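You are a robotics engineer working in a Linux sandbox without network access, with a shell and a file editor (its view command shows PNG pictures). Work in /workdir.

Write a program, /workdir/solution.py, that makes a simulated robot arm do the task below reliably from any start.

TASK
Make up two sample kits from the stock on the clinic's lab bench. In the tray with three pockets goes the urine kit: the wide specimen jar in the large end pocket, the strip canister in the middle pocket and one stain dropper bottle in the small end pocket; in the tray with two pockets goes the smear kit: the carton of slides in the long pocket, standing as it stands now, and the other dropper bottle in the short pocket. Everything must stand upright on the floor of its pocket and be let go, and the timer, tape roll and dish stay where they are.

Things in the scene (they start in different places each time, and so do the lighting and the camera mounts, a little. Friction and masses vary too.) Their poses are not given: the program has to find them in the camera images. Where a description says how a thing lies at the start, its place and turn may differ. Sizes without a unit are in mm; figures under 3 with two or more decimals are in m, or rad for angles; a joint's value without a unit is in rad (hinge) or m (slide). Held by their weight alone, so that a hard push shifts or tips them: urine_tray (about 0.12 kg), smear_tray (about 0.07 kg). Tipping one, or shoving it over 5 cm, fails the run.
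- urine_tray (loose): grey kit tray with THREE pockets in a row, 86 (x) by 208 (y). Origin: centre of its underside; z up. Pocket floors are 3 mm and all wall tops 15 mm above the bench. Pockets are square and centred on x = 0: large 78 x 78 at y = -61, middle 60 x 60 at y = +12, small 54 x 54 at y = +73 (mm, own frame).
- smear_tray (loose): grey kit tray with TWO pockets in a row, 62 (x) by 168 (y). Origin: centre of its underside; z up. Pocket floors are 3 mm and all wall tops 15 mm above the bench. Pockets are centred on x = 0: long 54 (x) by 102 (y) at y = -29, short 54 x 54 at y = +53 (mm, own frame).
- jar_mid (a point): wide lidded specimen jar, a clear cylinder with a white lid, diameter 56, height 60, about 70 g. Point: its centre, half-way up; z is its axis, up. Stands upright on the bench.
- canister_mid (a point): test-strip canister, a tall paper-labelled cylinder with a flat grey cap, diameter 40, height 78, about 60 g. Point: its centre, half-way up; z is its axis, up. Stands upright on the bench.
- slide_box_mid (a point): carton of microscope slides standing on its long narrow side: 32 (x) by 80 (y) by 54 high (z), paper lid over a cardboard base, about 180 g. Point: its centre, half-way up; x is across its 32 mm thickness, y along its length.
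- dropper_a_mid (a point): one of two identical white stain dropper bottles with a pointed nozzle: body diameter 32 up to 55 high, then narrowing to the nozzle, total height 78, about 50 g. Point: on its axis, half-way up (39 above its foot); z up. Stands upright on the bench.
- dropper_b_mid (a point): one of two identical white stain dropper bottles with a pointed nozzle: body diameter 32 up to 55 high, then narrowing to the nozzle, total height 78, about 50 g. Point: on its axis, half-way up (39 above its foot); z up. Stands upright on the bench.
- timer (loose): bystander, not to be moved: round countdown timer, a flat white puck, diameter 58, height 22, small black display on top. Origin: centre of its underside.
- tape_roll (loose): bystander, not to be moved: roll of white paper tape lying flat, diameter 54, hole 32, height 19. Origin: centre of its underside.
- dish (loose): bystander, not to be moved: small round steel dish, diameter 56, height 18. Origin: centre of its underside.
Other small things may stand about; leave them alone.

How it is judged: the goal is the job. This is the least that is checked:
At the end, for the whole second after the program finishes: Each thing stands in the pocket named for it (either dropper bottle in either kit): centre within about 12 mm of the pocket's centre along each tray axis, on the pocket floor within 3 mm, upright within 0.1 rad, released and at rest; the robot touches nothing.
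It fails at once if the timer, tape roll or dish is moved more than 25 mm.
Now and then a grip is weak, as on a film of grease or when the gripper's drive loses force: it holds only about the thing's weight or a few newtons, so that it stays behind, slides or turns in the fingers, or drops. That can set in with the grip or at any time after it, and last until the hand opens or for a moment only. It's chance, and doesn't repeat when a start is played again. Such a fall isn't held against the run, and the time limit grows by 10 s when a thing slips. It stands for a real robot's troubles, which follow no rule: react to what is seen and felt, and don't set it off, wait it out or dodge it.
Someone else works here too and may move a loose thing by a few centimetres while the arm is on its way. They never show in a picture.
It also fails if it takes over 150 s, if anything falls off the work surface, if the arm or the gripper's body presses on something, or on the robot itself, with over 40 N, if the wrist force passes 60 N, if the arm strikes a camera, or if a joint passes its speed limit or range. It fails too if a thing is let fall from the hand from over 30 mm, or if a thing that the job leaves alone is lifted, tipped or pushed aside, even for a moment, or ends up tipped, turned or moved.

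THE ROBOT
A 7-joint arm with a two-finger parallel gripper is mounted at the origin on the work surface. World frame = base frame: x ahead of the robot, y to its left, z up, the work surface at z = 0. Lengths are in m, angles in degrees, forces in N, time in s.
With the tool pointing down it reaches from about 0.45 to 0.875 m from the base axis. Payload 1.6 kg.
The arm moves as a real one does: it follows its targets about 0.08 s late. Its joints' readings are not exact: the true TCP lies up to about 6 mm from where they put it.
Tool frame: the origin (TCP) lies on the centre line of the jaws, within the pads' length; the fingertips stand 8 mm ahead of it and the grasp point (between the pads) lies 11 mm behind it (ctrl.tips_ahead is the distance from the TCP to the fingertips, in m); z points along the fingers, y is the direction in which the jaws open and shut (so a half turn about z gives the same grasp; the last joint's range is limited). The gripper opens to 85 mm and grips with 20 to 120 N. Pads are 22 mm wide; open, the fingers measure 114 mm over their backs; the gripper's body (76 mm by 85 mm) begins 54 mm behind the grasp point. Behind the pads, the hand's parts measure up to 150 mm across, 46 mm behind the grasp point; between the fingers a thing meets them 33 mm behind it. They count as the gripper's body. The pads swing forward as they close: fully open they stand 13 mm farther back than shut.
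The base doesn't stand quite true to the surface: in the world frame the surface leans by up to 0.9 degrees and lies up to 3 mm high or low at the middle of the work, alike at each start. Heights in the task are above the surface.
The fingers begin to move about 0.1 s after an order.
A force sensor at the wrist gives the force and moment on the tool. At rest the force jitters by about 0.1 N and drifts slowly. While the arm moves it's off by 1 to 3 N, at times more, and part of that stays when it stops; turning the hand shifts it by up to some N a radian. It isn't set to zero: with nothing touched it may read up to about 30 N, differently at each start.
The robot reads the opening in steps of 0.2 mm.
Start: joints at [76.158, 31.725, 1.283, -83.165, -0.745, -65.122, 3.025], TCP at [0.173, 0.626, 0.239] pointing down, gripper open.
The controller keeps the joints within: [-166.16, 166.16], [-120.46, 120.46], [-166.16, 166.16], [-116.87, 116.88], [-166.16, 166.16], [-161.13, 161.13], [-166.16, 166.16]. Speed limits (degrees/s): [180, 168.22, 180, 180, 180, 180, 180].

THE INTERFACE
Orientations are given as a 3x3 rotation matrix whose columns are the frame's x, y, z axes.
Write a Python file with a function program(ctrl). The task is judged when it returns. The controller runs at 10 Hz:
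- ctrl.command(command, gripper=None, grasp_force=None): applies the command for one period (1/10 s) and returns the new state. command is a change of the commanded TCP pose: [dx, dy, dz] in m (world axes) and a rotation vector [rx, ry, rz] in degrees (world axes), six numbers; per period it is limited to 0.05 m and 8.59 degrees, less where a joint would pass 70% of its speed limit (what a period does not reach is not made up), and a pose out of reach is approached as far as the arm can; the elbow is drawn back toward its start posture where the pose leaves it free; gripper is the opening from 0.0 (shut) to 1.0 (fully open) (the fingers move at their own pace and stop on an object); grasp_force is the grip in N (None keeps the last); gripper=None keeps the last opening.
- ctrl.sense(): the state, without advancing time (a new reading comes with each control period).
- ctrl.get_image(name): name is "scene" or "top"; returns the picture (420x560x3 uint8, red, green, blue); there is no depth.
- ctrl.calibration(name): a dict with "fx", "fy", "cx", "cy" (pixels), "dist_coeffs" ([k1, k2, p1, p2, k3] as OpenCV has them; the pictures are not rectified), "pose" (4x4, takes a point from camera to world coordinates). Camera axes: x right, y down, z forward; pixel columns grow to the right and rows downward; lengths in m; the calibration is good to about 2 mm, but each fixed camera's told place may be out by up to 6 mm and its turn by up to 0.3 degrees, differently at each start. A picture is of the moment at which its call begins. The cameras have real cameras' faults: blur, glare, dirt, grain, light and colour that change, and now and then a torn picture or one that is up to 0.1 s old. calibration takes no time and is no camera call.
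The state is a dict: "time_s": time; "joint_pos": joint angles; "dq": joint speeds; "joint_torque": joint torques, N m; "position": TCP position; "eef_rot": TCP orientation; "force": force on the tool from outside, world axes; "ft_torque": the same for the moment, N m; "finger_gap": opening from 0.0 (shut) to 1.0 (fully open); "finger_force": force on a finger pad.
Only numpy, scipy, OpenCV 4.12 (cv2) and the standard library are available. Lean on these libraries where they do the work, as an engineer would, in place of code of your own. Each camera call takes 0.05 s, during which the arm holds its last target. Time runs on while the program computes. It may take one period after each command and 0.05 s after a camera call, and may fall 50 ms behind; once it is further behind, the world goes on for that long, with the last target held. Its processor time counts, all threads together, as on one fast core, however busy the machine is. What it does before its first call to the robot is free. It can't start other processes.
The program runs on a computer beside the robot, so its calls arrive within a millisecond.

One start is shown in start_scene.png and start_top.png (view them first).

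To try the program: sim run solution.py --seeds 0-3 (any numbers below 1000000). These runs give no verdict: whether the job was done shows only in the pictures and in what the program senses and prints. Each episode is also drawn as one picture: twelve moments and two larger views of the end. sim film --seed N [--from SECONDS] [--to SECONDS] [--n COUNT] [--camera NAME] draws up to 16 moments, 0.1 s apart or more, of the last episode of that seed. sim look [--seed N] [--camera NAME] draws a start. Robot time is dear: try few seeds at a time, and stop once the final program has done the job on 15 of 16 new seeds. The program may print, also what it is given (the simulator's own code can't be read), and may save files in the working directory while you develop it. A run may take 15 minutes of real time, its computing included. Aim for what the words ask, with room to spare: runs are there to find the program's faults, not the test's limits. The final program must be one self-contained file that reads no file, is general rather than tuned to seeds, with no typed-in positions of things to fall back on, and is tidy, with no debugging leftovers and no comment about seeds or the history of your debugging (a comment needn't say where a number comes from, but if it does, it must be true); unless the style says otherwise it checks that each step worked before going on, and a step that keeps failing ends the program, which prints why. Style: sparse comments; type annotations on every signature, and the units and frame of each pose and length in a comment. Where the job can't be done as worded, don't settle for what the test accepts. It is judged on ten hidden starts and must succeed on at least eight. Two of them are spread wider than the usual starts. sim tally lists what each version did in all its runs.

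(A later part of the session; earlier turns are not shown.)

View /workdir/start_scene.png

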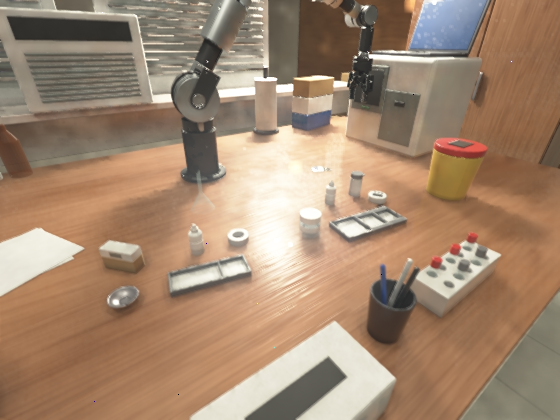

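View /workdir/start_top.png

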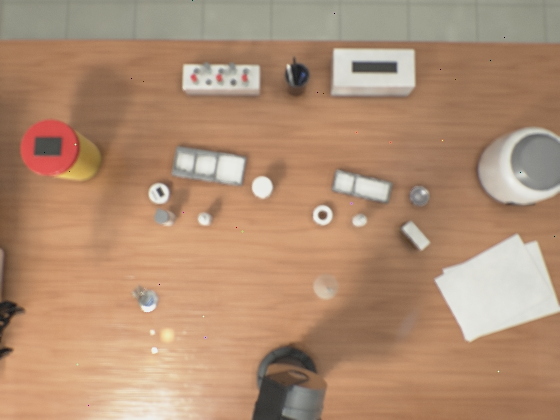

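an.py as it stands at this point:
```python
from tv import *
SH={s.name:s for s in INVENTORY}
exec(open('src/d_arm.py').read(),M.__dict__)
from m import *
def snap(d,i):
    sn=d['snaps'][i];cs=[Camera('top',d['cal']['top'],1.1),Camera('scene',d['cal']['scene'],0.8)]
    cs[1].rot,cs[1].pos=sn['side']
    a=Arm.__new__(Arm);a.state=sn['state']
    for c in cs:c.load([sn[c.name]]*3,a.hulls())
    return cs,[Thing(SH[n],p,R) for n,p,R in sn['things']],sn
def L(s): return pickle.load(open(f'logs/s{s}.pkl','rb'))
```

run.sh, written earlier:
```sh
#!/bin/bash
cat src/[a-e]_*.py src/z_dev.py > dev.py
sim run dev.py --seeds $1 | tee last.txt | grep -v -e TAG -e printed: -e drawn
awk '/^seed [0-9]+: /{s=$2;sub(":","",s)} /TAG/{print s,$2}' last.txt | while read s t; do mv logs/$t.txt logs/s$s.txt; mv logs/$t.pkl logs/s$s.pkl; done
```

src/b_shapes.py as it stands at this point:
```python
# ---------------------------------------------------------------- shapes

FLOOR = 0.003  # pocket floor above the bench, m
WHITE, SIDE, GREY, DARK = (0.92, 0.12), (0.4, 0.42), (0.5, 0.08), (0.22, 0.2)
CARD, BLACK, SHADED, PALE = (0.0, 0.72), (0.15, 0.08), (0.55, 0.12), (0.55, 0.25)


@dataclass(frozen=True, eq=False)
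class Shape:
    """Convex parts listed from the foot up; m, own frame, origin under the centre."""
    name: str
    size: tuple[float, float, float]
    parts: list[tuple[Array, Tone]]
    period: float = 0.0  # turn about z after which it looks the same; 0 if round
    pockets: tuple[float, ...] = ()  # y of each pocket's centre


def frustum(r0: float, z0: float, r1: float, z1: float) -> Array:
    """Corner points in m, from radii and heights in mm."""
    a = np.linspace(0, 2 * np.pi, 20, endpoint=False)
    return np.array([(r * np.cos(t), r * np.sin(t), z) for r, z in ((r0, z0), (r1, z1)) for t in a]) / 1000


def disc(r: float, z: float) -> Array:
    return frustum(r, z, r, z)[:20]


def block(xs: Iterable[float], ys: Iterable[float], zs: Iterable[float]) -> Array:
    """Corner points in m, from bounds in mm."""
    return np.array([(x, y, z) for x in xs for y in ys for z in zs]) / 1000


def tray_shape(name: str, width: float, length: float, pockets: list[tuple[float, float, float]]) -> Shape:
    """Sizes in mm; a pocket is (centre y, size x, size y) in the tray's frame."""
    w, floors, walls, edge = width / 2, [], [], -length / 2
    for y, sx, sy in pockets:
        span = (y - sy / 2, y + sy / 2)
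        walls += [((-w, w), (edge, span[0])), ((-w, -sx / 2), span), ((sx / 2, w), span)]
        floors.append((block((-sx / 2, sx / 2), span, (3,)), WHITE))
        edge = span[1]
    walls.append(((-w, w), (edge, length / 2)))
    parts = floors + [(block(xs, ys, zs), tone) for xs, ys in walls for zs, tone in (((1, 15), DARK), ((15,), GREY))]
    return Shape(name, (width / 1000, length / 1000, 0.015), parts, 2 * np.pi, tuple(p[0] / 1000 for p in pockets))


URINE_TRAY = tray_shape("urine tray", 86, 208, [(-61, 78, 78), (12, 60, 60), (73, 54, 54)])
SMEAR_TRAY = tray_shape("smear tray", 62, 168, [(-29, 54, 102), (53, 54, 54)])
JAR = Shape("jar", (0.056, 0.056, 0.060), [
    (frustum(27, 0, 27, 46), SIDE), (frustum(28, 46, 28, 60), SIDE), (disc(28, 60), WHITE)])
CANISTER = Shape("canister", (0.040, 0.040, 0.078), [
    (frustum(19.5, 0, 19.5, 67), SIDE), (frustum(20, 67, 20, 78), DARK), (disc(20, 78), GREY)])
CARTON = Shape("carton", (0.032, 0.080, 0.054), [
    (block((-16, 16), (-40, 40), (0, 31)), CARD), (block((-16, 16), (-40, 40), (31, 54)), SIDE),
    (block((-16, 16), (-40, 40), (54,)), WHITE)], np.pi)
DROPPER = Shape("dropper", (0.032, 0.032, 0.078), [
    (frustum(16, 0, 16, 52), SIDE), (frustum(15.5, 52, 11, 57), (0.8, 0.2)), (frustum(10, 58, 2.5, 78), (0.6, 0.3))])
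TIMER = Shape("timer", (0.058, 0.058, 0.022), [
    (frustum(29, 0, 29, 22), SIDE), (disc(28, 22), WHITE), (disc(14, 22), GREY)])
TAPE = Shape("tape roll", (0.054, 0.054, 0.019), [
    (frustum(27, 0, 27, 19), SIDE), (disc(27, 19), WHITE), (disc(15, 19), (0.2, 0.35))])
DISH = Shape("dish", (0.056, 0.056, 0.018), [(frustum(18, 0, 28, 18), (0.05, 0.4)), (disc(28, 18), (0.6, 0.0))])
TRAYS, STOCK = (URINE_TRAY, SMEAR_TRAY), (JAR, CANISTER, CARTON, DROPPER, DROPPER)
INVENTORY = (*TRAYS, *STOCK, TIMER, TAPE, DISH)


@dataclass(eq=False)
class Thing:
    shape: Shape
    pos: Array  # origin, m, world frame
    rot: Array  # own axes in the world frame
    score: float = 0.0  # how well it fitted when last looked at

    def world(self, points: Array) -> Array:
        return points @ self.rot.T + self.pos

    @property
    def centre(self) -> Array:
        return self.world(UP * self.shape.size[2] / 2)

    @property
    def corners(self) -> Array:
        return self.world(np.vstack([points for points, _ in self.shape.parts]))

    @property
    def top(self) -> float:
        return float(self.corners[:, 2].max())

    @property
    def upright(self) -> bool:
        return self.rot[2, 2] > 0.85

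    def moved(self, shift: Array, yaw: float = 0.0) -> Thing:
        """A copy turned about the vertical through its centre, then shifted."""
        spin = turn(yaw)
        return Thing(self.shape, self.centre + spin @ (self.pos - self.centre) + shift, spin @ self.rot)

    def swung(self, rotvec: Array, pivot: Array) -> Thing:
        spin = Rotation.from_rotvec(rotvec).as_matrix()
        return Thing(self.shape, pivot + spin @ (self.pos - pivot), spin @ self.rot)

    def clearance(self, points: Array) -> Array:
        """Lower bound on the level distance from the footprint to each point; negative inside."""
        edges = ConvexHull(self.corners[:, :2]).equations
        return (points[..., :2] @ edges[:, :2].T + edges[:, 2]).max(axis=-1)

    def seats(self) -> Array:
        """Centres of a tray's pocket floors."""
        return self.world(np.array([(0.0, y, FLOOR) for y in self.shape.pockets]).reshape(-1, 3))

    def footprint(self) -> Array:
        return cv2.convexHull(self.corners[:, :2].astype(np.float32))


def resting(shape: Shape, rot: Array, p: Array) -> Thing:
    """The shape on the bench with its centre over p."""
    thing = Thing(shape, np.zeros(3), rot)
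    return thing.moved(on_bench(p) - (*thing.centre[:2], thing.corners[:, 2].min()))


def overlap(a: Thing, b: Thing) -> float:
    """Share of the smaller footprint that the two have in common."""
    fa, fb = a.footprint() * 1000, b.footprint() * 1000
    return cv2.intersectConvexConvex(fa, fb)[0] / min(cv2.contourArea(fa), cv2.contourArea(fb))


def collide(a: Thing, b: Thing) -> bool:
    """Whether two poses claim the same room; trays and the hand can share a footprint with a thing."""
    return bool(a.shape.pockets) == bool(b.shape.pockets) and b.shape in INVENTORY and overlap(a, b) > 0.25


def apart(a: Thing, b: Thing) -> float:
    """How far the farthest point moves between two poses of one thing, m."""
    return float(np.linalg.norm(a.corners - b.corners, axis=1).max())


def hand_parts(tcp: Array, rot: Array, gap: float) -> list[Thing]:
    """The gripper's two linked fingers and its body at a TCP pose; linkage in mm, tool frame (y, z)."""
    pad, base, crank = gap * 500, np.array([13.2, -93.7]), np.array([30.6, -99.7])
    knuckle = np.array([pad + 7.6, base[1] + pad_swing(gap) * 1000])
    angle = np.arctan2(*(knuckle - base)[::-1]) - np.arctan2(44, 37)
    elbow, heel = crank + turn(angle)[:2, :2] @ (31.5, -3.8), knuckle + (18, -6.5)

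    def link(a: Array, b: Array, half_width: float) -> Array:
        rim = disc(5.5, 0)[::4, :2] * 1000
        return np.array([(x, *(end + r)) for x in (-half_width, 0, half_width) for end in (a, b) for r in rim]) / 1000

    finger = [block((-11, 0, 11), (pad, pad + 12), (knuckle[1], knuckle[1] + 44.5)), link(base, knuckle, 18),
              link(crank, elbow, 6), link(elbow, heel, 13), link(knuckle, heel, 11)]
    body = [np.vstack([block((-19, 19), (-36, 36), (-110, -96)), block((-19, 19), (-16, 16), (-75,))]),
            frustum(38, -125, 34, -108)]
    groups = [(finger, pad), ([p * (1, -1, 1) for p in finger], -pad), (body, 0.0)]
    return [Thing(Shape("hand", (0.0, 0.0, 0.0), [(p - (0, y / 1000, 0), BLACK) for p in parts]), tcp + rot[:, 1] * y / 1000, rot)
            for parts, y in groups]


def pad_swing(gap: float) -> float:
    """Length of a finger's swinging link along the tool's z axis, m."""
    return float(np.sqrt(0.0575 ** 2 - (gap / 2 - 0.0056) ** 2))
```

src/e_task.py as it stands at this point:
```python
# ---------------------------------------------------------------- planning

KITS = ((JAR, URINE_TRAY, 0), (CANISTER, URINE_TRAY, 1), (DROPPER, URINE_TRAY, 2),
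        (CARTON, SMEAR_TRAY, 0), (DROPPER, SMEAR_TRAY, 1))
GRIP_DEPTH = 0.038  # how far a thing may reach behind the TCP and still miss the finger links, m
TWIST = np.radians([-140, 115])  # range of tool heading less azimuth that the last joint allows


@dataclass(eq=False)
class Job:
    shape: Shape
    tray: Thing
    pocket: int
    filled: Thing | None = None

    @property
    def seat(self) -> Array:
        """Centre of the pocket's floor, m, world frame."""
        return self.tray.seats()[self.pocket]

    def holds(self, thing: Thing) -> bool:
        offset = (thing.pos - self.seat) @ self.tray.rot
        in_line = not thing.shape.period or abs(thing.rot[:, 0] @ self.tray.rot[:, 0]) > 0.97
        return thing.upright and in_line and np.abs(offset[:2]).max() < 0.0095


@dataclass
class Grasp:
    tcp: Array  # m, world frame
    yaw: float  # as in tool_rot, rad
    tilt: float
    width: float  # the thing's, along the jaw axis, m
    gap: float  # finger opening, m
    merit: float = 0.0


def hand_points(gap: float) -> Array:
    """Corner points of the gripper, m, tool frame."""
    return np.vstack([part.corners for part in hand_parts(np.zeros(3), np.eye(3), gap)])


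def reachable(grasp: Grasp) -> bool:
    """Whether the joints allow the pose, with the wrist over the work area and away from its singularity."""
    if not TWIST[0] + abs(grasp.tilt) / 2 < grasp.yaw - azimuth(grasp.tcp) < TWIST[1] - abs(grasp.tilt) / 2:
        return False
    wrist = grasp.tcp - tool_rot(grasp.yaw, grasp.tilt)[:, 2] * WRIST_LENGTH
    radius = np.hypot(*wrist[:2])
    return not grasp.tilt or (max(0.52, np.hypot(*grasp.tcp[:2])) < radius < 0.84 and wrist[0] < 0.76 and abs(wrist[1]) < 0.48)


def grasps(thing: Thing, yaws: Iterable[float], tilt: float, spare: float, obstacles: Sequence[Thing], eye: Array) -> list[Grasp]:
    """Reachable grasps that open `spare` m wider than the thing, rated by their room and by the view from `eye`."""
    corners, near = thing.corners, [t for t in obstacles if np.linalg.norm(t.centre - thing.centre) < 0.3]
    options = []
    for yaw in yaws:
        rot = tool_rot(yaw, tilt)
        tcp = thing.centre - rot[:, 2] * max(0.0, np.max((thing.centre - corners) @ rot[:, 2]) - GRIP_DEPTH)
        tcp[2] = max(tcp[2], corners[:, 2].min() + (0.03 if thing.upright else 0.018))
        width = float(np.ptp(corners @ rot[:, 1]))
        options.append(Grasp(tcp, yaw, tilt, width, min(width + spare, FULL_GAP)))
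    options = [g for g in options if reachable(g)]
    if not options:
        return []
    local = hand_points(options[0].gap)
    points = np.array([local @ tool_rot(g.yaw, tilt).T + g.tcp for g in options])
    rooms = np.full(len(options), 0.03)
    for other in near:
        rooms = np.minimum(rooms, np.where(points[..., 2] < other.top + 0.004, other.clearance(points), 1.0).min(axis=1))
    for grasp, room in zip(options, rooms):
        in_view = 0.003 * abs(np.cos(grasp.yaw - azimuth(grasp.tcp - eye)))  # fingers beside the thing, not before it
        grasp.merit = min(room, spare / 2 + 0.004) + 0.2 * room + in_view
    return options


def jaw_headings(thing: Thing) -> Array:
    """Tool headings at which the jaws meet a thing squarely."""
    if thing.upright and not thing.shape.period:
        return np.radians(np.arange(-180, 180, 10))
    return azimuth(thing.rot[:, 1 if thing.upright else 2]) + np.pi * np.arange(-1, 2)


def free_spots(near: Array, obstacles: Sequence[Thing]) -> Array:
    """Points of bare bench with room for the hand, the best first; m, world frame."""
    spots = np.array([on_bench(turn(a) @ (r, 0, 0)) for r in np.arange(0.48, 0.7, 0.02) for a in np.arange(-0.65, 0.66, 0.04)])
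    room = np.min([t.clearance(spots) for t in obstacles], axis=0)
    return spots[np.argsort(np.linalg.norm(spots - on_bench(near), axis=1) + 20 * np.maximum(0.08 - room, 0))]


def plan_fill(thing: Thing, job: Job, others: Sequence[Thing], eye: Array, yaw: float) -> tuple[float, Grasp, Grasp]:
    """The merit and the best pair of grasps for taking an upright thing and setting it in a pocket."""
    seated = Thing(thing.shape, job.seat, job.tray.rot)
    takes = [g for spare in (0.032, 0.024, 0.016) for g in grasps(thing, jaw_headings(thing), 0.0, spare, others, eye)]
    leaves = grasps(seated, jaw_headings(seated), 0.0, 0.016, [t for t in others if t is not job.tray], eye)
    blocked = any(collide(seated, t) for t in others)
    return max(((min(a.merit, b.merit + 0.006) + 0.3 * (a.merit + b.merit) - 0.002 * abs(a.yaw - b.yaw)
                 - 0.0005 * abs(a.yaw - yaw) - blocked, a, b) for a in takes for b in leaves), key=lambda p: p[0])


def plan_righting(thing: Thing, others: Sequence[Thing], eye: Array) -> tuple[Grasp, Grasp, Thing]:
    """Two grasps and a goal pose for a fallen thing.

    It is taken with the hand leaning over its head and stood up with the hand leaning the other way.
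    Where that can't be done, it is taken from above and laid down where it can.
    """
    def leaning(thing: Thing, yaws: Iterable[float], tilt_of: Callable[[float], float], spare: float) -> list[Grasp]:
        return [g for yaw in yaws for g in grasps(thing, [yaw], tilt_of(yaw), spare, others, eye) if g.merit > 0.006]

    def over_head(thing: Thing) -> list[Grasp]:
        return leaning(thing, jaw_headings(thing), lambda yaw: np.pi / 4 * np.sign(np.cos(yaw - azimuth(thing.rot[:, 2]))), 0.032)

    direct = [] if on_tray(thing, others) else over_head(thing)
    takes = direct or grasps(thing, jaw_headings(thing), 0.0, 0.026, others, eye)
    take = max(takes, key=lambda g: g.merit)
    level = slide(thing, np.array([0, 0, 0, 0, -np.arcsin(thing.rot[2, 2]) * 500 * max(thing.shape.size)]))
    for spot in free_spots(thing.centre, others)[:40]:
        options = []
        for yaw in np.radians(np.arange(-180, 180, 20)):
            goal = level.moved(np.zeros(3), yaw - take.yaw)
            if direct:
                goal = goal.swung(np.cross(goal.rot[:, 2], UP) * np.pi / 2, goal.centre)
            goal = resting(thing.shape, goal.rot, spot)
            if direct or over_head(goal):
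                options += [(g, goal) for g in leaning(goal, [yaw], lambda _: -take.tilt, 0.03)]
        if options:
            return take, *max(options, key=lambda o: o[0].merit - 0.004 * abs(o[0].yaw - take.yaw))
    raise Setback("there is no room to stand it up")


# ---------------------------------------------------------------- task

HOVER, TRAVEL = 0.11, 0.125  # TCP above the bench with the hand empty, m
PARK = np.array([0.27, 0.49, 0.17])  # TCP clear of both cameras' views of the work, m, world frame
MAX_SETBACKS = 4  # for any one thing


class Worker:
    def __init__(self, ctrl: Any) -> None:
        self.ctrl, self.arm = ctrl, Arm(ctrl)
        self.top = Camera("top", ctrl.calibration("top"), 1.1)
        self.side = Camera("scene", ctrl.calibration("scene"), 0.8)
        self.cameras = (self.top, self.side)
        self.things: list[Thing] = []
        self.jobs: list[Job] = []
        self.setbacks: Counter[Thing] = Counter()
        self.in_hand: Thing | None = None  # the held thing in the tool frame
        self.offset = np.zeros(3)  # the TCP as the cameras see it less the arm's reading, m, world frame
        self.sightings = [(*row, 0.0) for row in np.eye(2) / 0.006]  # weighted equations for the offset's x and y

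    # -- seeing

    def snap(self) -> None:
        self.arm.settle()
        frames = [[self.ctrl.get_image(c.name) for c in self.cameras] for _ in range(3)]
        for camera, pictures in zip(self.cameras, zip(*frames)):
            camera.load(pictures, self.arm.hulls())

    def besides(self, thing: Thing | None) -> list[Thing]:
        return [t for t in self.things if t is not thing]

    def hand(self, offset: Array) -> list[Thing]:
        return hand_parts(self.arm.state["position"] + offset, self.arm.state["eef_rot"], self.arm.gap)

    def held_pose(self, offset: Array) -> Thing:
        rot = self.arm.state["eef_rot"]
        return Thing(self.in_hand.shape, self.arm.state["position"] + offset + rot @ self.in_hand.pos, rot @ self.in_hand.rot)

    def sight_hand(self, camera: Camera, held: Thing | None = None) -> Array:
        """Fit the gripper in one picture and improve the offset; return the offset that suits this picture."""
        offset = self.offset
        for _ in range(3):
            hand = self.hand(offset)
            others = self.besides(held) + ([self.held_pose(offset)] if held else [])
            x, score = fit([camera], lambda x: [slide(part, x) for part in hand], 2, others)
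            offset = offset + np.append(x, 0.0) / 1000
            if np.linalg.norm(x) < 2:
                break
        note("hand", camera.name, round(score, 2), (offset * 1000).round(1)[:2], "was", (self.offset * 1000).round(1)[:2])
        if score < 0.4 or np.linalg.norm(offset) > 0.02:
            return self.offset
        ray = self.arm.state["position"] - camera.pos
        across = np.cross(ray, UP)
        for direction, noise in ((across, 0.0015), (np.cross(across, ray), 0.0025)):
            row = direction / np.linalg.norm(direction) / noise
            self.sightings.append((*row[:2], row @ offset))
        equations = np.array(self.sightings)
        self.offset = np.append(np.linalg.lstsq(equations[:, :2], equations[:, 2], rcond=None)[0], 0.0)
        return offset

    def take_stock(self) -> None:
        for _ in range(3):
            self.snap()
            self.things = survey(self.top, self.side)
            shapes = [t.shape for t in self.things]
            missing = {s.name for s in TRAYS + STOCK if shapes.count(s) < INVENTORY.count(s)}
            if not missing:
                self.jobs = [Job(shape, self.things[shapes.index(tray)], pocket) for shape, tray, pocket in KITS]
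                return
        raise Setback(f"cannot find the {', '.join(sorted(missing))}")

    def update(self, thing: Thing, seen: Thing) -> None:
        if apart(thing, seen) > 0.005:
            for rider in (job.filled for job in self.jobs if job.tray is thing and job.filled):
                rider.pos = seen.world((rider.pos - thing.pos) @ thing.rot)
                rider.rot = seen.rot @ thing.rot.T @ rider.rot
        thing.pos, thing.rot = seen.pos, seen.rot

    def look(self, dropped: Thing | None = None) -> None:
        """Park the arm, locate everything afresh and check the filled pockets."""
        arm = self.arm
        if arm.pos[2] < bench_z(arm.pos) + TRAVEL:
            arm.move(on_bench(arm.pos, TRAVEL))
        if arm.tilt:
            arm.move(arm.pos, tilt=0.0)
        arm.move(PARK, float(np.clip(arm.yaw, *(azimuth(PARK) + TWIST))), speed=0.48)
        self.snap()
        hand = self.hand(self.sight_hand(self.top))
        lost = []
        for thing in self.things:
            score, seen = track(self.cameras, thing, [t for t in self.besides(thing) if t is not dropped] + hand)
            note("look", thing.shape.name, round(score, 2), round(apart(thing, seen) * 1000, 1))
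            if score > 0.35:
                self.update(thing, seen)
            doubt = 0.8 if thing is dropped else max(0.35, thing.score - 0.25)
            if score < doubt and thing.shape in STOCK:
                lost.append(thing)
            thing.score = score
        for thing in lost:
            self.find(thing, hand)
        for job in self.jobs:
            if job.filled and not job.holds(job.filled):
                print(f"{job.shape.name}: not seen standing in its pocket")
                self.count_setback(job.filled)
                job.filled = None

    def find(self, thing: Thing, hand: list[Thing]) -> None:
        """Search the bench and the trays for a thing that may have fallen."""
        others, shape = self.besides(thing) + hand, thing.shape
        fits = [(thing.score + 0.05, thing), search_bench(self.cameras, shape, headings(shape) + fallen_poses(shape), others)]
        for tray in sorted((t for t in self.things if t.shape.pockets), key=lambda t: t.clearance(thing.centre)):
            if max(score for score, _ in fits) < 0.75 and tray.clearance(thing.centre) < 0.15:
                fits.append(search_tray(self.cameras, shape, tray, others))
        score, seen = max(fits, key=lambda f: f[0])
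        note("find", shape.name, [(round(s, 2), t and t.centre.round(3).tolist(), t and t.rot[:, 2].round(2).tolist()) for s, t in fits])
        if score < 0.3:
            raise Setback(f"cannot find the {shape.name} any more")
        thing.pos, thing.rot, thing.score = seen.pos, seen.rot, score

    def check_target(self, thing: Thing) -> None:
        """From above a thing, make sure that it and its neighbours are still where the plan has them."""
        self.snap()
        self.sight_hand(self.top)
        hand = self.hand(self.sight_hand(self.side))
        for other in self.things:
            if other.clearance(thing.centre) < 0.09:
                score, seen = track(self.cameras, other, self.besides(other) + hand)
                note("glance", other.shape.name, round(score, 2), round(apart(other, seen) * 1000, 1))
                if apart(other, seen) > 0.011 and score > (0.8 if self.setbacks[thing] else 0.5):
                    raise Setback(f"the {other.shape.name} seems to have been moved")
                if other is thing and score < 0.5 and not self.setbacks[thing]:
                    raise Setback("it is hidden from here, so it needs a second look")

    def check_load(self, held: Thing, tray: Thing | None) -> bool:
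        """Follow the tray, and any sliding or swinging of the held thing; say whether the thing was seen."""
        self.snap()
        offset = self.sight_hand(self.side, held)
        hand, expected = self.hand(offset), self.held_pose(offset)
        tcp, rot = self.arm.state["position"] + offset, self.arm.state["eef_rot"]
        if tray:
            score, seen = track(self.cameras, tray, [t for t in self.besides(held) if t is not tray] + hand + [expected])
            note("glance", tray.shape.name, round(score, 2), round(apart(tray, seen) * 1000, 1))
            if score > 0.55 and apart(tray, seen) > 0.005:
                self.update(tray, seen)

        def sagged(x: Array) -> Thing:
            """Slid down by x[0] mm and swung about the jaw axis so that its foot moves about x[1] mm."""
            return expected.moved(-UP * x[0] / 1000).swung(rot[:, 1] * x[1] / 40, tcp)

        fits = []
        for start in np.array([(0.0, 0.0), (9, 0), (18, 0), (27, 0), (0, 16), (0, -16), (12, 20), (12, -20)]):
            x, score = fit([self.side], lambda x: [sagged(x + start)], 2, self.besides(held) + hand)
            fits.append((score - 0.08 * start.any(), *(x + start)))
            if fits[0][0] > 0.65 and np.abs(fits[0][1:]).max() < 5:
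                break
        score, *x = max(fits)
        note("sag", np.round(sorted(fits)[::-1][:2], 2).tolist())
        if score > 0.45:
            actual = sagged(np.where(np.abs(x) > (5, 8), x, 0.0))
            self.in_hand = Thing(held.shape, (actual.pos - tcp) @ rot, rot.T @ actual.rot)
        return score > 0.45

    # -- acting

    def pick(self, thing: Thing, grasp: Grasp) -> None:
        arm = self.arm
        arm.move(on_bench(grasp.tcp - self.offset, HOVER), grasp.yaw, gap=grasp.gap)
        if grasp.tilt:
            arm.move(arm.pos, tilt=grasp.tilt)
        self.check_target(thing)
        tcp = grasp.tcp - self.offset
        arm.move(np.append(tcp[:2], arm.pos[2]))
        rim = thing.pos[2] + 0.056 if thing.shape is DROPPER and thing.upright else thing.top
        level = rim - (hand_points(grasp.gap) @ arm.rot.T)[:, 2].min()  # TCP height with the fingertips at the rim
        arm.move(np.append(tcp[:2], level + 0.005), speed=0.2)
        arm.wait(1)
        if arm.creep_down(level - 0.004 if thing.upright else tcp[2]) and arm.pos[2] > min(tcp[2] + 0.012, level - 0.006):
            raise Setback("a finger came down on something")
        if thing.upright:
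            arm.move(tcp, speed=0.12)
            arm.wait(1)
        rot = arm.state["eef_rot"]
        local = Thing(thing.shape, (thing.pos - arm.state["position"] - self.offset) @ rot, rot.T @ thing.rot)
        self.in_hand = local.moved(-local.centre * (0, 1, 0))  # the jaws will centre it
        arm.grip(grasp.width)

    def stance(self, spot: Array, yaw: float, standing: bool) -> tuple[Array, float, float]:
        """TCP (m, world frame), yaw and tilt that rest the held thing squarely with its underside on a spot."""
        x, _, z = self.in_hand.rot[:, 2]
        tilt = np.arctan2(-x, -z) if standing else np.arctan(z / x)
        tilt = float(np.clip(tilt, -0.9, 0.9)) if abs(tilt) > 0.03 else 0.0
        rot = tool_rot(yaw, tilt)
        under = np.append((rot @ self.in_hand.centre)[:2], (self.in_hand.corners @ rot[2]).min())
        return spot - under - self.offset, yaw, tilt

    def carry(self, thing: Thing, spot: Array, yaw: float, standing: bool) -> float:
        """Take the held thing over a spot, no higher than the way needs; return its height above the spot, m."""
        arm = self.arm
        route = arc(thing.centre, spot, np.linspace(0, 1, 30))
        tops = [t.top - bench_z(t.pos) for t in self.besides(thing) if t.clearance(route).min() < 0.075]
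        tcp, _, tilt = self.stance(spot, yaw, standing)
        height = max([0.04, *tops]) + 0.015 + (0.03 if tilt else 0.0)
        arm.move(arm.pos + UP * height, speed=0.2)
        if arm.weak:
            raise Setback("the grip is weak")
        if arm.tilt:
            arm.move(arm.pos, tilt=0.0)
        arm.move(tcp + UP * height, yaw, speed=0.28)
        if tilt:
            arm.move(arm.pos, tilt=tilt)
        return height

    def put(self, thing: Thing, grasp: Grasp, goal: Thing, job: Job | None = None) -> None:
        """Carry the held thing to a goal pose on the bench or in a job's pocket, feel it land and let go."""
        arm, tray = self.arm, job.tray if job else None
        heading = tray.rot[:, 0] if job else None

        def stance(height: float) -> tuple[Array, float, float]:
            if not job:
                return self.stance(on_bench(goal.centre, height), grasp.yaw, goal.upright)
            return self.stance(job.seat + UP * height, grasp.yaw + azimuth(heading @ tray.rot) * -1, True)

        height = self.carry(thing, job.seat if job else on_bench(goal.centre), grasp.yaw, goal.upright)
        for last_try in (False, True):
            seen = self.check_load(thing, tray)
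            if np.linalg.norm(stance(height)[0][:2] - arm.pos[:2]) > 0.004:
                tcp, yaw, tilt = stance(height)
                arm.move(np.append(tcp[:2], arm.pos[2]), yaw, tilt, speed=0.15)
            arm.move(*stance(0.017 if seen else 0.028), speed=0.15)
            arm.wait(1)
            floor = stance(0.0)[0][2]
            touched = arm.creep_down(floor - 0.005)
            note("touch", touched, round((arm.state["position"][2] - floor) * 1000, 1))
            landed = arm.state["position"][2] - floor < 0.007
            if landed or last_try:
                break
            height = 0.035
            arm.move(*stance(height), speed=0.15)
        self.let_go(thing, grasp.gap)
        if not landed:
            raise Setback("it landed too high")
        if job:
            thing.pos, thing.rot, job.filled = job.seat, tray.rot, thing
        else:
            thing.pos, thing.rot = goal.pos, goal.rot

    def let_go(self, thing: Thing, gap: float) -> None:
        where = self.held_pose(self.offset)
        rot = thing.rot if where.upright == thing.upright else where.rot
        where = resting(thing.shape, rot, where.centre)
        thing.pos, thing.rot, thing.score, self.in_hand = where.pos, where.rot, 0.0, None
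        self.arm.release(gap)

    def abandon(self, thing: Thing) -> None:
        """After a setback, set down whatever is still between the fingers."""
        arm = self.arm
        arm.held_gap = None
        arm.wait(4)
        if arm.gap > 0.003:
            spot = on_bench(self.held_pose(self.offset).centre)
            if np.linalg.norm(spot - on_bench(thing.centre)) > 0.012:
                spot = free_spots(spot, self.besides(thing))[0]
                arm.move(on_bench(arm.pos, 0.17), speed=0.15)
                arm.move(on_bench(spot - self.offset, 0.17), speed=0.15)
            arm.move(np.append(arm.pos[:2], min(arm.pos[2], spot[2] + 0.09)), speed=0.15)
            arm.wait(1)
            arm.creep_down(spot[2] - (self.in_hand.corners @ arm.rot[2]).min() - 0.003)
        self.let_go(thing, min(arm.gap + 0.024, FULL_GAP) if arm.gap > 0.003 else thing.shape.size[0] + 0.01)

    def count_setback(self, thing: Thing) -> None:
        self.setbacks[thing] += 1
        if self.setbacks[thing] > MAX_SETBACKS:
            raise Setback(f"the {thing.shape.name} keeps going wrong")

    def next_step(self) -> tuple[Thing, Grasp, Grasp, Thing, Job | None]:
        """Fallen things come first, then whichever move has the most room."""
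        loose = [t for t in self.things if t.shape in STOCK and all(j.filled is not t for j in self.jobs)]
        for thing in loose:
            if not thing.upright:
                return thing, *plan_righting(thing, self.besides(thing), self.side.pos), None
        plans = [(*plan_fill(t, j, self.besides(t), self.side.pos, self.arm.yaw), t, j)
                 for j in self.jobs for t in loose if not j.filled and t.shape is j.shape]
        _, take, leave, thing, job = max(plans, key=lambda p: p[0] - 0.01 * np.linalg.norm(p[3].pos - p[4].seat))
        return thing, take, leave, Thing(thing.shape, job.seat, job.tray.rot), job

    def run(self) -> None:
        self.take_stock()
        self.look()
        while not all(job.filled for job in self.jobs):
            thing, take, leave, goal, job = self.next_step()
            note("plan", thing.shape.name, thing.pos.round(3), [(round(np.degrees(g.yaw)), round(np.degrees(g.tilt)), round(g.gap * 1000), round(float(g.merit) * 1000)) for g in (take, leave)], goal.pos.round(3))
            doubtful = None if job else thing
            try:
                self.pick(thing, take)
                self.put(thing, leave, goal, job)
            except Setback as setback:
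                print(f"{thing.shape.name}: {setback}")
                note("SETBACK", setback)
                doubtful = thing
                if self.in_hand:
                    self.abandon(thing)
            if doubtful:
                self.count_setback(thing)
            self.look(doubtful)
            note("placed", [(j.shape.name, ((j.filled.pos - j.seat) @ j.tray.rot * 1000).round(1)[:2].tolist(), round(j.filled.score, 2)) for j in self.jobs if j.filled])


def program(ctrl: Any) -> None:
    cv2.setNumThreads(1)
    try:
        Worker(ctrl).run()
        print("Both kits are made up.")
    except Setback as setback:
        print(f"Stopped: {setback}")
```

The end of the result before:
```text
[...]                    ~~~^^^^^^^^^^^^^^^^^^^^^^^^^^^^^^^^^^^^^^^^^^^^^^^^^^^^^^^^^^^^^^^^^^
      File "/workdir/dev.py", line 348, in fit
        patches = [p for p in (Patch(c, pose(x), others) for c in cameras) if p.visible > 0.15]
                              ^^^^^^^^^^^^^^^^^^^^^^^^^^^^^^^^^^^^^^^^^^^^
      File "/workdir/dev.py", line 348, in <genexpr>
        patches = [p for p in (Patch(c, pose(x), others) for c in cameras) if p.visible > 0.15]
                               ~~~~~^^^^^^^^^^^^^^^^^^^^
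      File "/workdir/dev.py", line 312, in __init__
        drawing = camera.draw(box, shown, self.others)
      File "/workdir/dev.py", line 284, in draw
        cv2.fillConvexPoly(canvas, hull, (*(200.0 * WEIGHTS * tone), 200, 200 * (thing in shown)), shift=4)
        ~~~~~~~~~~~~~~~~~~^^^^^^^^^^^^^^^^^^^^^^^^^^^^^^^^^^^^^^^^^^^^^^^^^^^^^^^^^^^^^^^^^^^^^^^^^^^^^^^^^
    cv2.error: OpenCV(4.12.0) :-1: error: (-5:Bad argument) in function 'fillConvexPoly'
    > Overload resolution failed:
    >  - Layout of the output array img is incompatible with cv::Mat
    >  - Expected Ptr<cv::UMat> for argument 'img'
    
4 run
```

```bash
cd /workdir; sed -i 's/Shape("hand", (0.0, 0.0, 0.0)/Shape("hand", (0.022, 0.012, 0.0)/' src/b_shapes.py
sed -i 's/grasp.yaw + azimuth(heading @ tray.rot) \* -1, True/grasp.yaw + azimuth(tray.rot[:, 0] @ goal.rot), True/; /heading = tray.rot\[:, 0\] if job else None/d' src/e_task.py
./run.sh 8 | tail -12; cat logs/s8.txt | cut -c1-200
```

```text
seed 8: ran (81.93 s, 10.33 s of it while the program computed)
  peaks (forces smoothed over 0.04 s; joint_speed as a share of its limit): {'wrist_N': 17.32, 'joint_speed': 0.61}; upsets: ['jar was moved 16 mm at 7.2 s']
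    Both kits are made up.
1 run
   5.2 hand top 0.84 [-0.2  4.3] was [0. 0.]
   5.2 look urine tray 0.94 0.4
   5.3 look smear tray 0.93 0.2
   5.3 look carton 0.94 0.0
   5.3 look dropper 0.93 0.2
   5.3 look canister 0.93 0.7
   5.4 look timer 0.93 0.0
   5.4 look jar 0.96 0.2
   5.4 look tape roll 0.8 0.0
   5.6 look dropper 0.74 0.1
   5.6 look dish 0.73 0.6
   5.8 plan dropper [ 0.459 -0.228  0.004] [(-20, 0, 64, 29), (-20, 0, 48, 21)] [ 0.599 -0.178  0.006]
   9.1 hand top 0.0 [-0.1  3.6] was [-0.1  3.6]
   9.1 hand scene 0.5 [2.2 0.6] was [-0.1  3.6]
   9.2 glance tape roll 0.71 0.8
   9.2 glance dropper 0.65 4.7
  13.4 hand scene 0.59 [-1.   0.2] was [0.3 1.8]
  13.5 glance smear tray 0.89 2.2
  13.5 sag [[0.75, -0.83, 1.29]]
  15.5 touch True 1.6
  15.5 release 26.3 25.0 30.9
  19.6 hand top 0.8 [-2.3  2.4] was [0.  1.1]
  19.6 look urine tray 0.94 0.2
  19.7 look smear tray 0.91 0.4
  19.7 look carton 0.82 0.2
  19.7 look dropper 0.93 0.0
  19.7 look canister 0.93 0.0
  19.7 look timer 0.9 0.0
  19.9 look jar 0.94 15.9
  19.9 look tape roll 0.81 0.3
  20.1 look dropper 0.56 5.4
  20.1 look dish 0.73 0.0
  20.1 placed [('dropper', [-5.1, 1.3], 0.56)]
  20.2 plan jar [0.431 0.088 0.006] [(-40, 0, 85, 29), (-40, 0, 72, 21)] [0.643 0.043 0.007]
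  22.3 hand top 0.0 [-0.9  1.4] was [-0.9  1.4]
  22.3 hand scene 0.65 [-0.6  1.1] was [-0.9  1.4]
  22.3 glance timer 0.93 1.4
  22.4 glance jar 0.92 0.8
  27.0 hand scene 0.75 [0.2 0.1] was [-0.9  1.4]
  27.0 glance urine tray 0.91 0.2
  27.0 sag [[0.8, -0.64, -0.25]]
  29.0 touch True 2.3
  29.0 release 27.3 25.0 55.2
  32.6 hand top 0.82 [-2.9  3.6] was [-0.9  1.3]
  32.6 look urine tray 0.92 0.0
  32.7 look smear tray 0.91 0.2
  32.7 look carton 0.94 0.3
  32.7 look dropper 0.93 0.0
  32.7 look canister 0.93 0.0
  32.8 look timer 0.94 0.5
  33.0 look jar 0.75 2.7
  33.1 look tape roll 0.81 0.0
  33.2 look dropper 0.54 0.1
  33.3 look dish 0.73 0.0
  33.3 placed [('jar', [-2.3, 1.4], 0.75), ('dropper', [-5.1, 1.4], 0.54)]
  33.3 plan dropper [ 0.456 -0.027  0.005] [(-40, 0, 64, 29), (-40, 0, 48, 21)] [0.624 0.175 0.007]
  35.8 hand top 0.0 [-1.4  1.7] was [-1.4  1.7]
  35.8 hand scene 0.79 [ 1.6 -0.4] was [-1.4  1.7]
  35.8 glance dropper 0.92 1.8
  35.9 glance timer 0.94 1.0
  40.9 hand scene 0.71 [-0.3 -0.1] was [-1.3  1.6]
  40.9 glance urine tray 0.91 0.0
  40.9 sag [[0.81, 0.5, 0.93]]
  43.1 weak 9.0 25.0
  43.6 touch False -4.5
  43.6 release 3.7 100.0 31.6
  46.7 hand top 0.81 [-2.8  3.4] was [-1.3  1.5]
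  46.7 look urine tray 0.91 0.4
  46.8 look smear tray 0.91 0.3
  46.8 look carton 0.94 0.1
  47.1 look dropper 0.64 4.6
  47.1 look canister 0.94 0.0
  47.1 look timer 0.94 0.0
  47.4 look jar 0.73 0.1
  47.4 look tape roll 0.81 0.0
  47.5 look dropper 0.55 0.1
  47.6 look dish 0.73 0.0
  47.6 placed [('jar', [-2.2, 1.5], 0.73), ('dropper', [-2.9, 3.3], 0.64), ('dropper', [-5.0, 1.3], 0.55)]
  47.6 plan canister [0.47  0.264 0.007] [(-50, 0, 72, 29), (-70, 0, 56, 21)] [0.632 0.115 0.007]
  49.3 hand top 0.88 [0.9 1.3] was [-1.6  1.8]
  49.3 hand scene 0.61 [ 3.1 -2.7] was [-1.1  1.4]
  49.4 glance carton 0.93 0.0
  49.4 glance canister 0.94 2.7
  54.4 hand scene 0.71 [-0.2  1.5] was [-1.   1.4]
  54.4 glance urine tray 0.9 0.0
  54.4 sag [[0.77, 1.31, -2.06]]
  56.8 touch True 1.8
  56.8 release 27.1 25.0 39.3
  60.0 hand top 0.8 [-0.8  2.6] was [-1.   1.4]
  60.0 look urine tray 0.92 0.0
  60.1 look smear tray 0.91 0.1
  60.1 look carton 0.94 0.0
  60.3 look dropper 0.62 0.0
  60.6 look canister 0.51 2.0
  60.6 look timer 0.94 0.0
  60.9 look jar 0.75 0.0
  60.9 look tape roll 0.81 0.0
  61.1 look dropper 0.55 0.0
  61.2 look dish 0.73 0.0
  61.2 placed [('jar', [-2.2, 1.5], 0.75), ('canister', [1.5, 1.3], 0.51), ('dropper', [-2.9, 3.3], 0.62), ('dropper', [-5.0, 1.3], 0.55)]
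  61.2 plan carton [0.358 0.229 0.007] [(54, 0, 64, 26), (86, 0, 48, 19)] [ 0.593 -0.26   0.006]
  64.2 hand top 0.0 [-1.   1.5] was [-1.   1.5]
  64.2 hand scene 0.32 [-1.1  1.4] was [-1.   1.5]
  64.2 glance carton 0.9 0.8
  71.0 hand scene 0.53 [-11.6   5.4] was [-1.   1.5]
  71.2 glance smear tray 0.83 1.6
  71.6 sag [[0.68, 9.85, -0.33], [0.67, 8.67, -0.11]]
  74.3 touch False -4.5
  74.3 release 24.9 25.0 31.3
  78.7 hand top 0.84 [0.5 3.6] was [-1.2  1.8]
  78.8 look urine tray 0.92 0.0
  79.2 look smear tray 0.79 0.7
  79.5 look carton 0.82 1.9
  79.8 look dropper 0.61 0.0
  80.1 look canister 0.5 0.0
  80.1 look timer 0.95 0.0
  80.3 look jar 0.74 0.4
  80.4 look tape roll 0.75 0.0
  80.6 look dropper 0.52 0.0
  80.6 look dish 0.71 0.1
  80.6 placed [('jar', [-2.5, 1.7], 0.74), ('canister', [1.5, 1.3], 0.5), ('dropper', [-2.9, 3.3], 0.61), ('carton', [0.7, 1.6], 0.82), ('dropper', [-4.8, 1.3], 0.52)]
```

```bash
cd /workdir; export OMP_NUM_THREADS=1 OPENBLAS_NUM_THREADS=1
cat > t7.py <<'E'
from an import *
r=[];r2=[]
for s,i,off in((8,-2,(-1,1.5)),(8,-3,(-1,1.5)),(4,-2,(-3.8,3.4)),(7,-2,(-4,2.4)),(3,-2,(-1.7,1.4))):
    cs,th,sn=snap(L(s),i);c=cs[1];st=sn['state'];p=st['position']+np.append(off,0)/1e3;R=st['eef_rot']
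    u,v=c.project(p+UP*.03).astype(int);z=4
    im=cv2.copyMakeBorder(sn['scene'],60,60,60,60,0)[v:v+120,u+10:u+110]
    crop=cv2.resize(im,None,fx=z,fy=z,interpolation=cv2.INTER_CUBIC);r2.append((255*(crop/255)**.7).astype(np.uint8))
    for h in hand_parts(p,R,st['finger_gap']*.085):
        for pts,_ in h.shape.parts: cv2.polylines(crop,[cv2.convexHull(((c.project(h.world(pts))-(u-50,v-60)+.5)*z).astype(np.int32))],True,(0,255,0))
    r.append(crop)
cv2.imwrite('x.png',np.vstack([np.hstack(r),np.hstack(r2)])[...,::-1])
E
python3 t7.py
```

View /workdir/x.png

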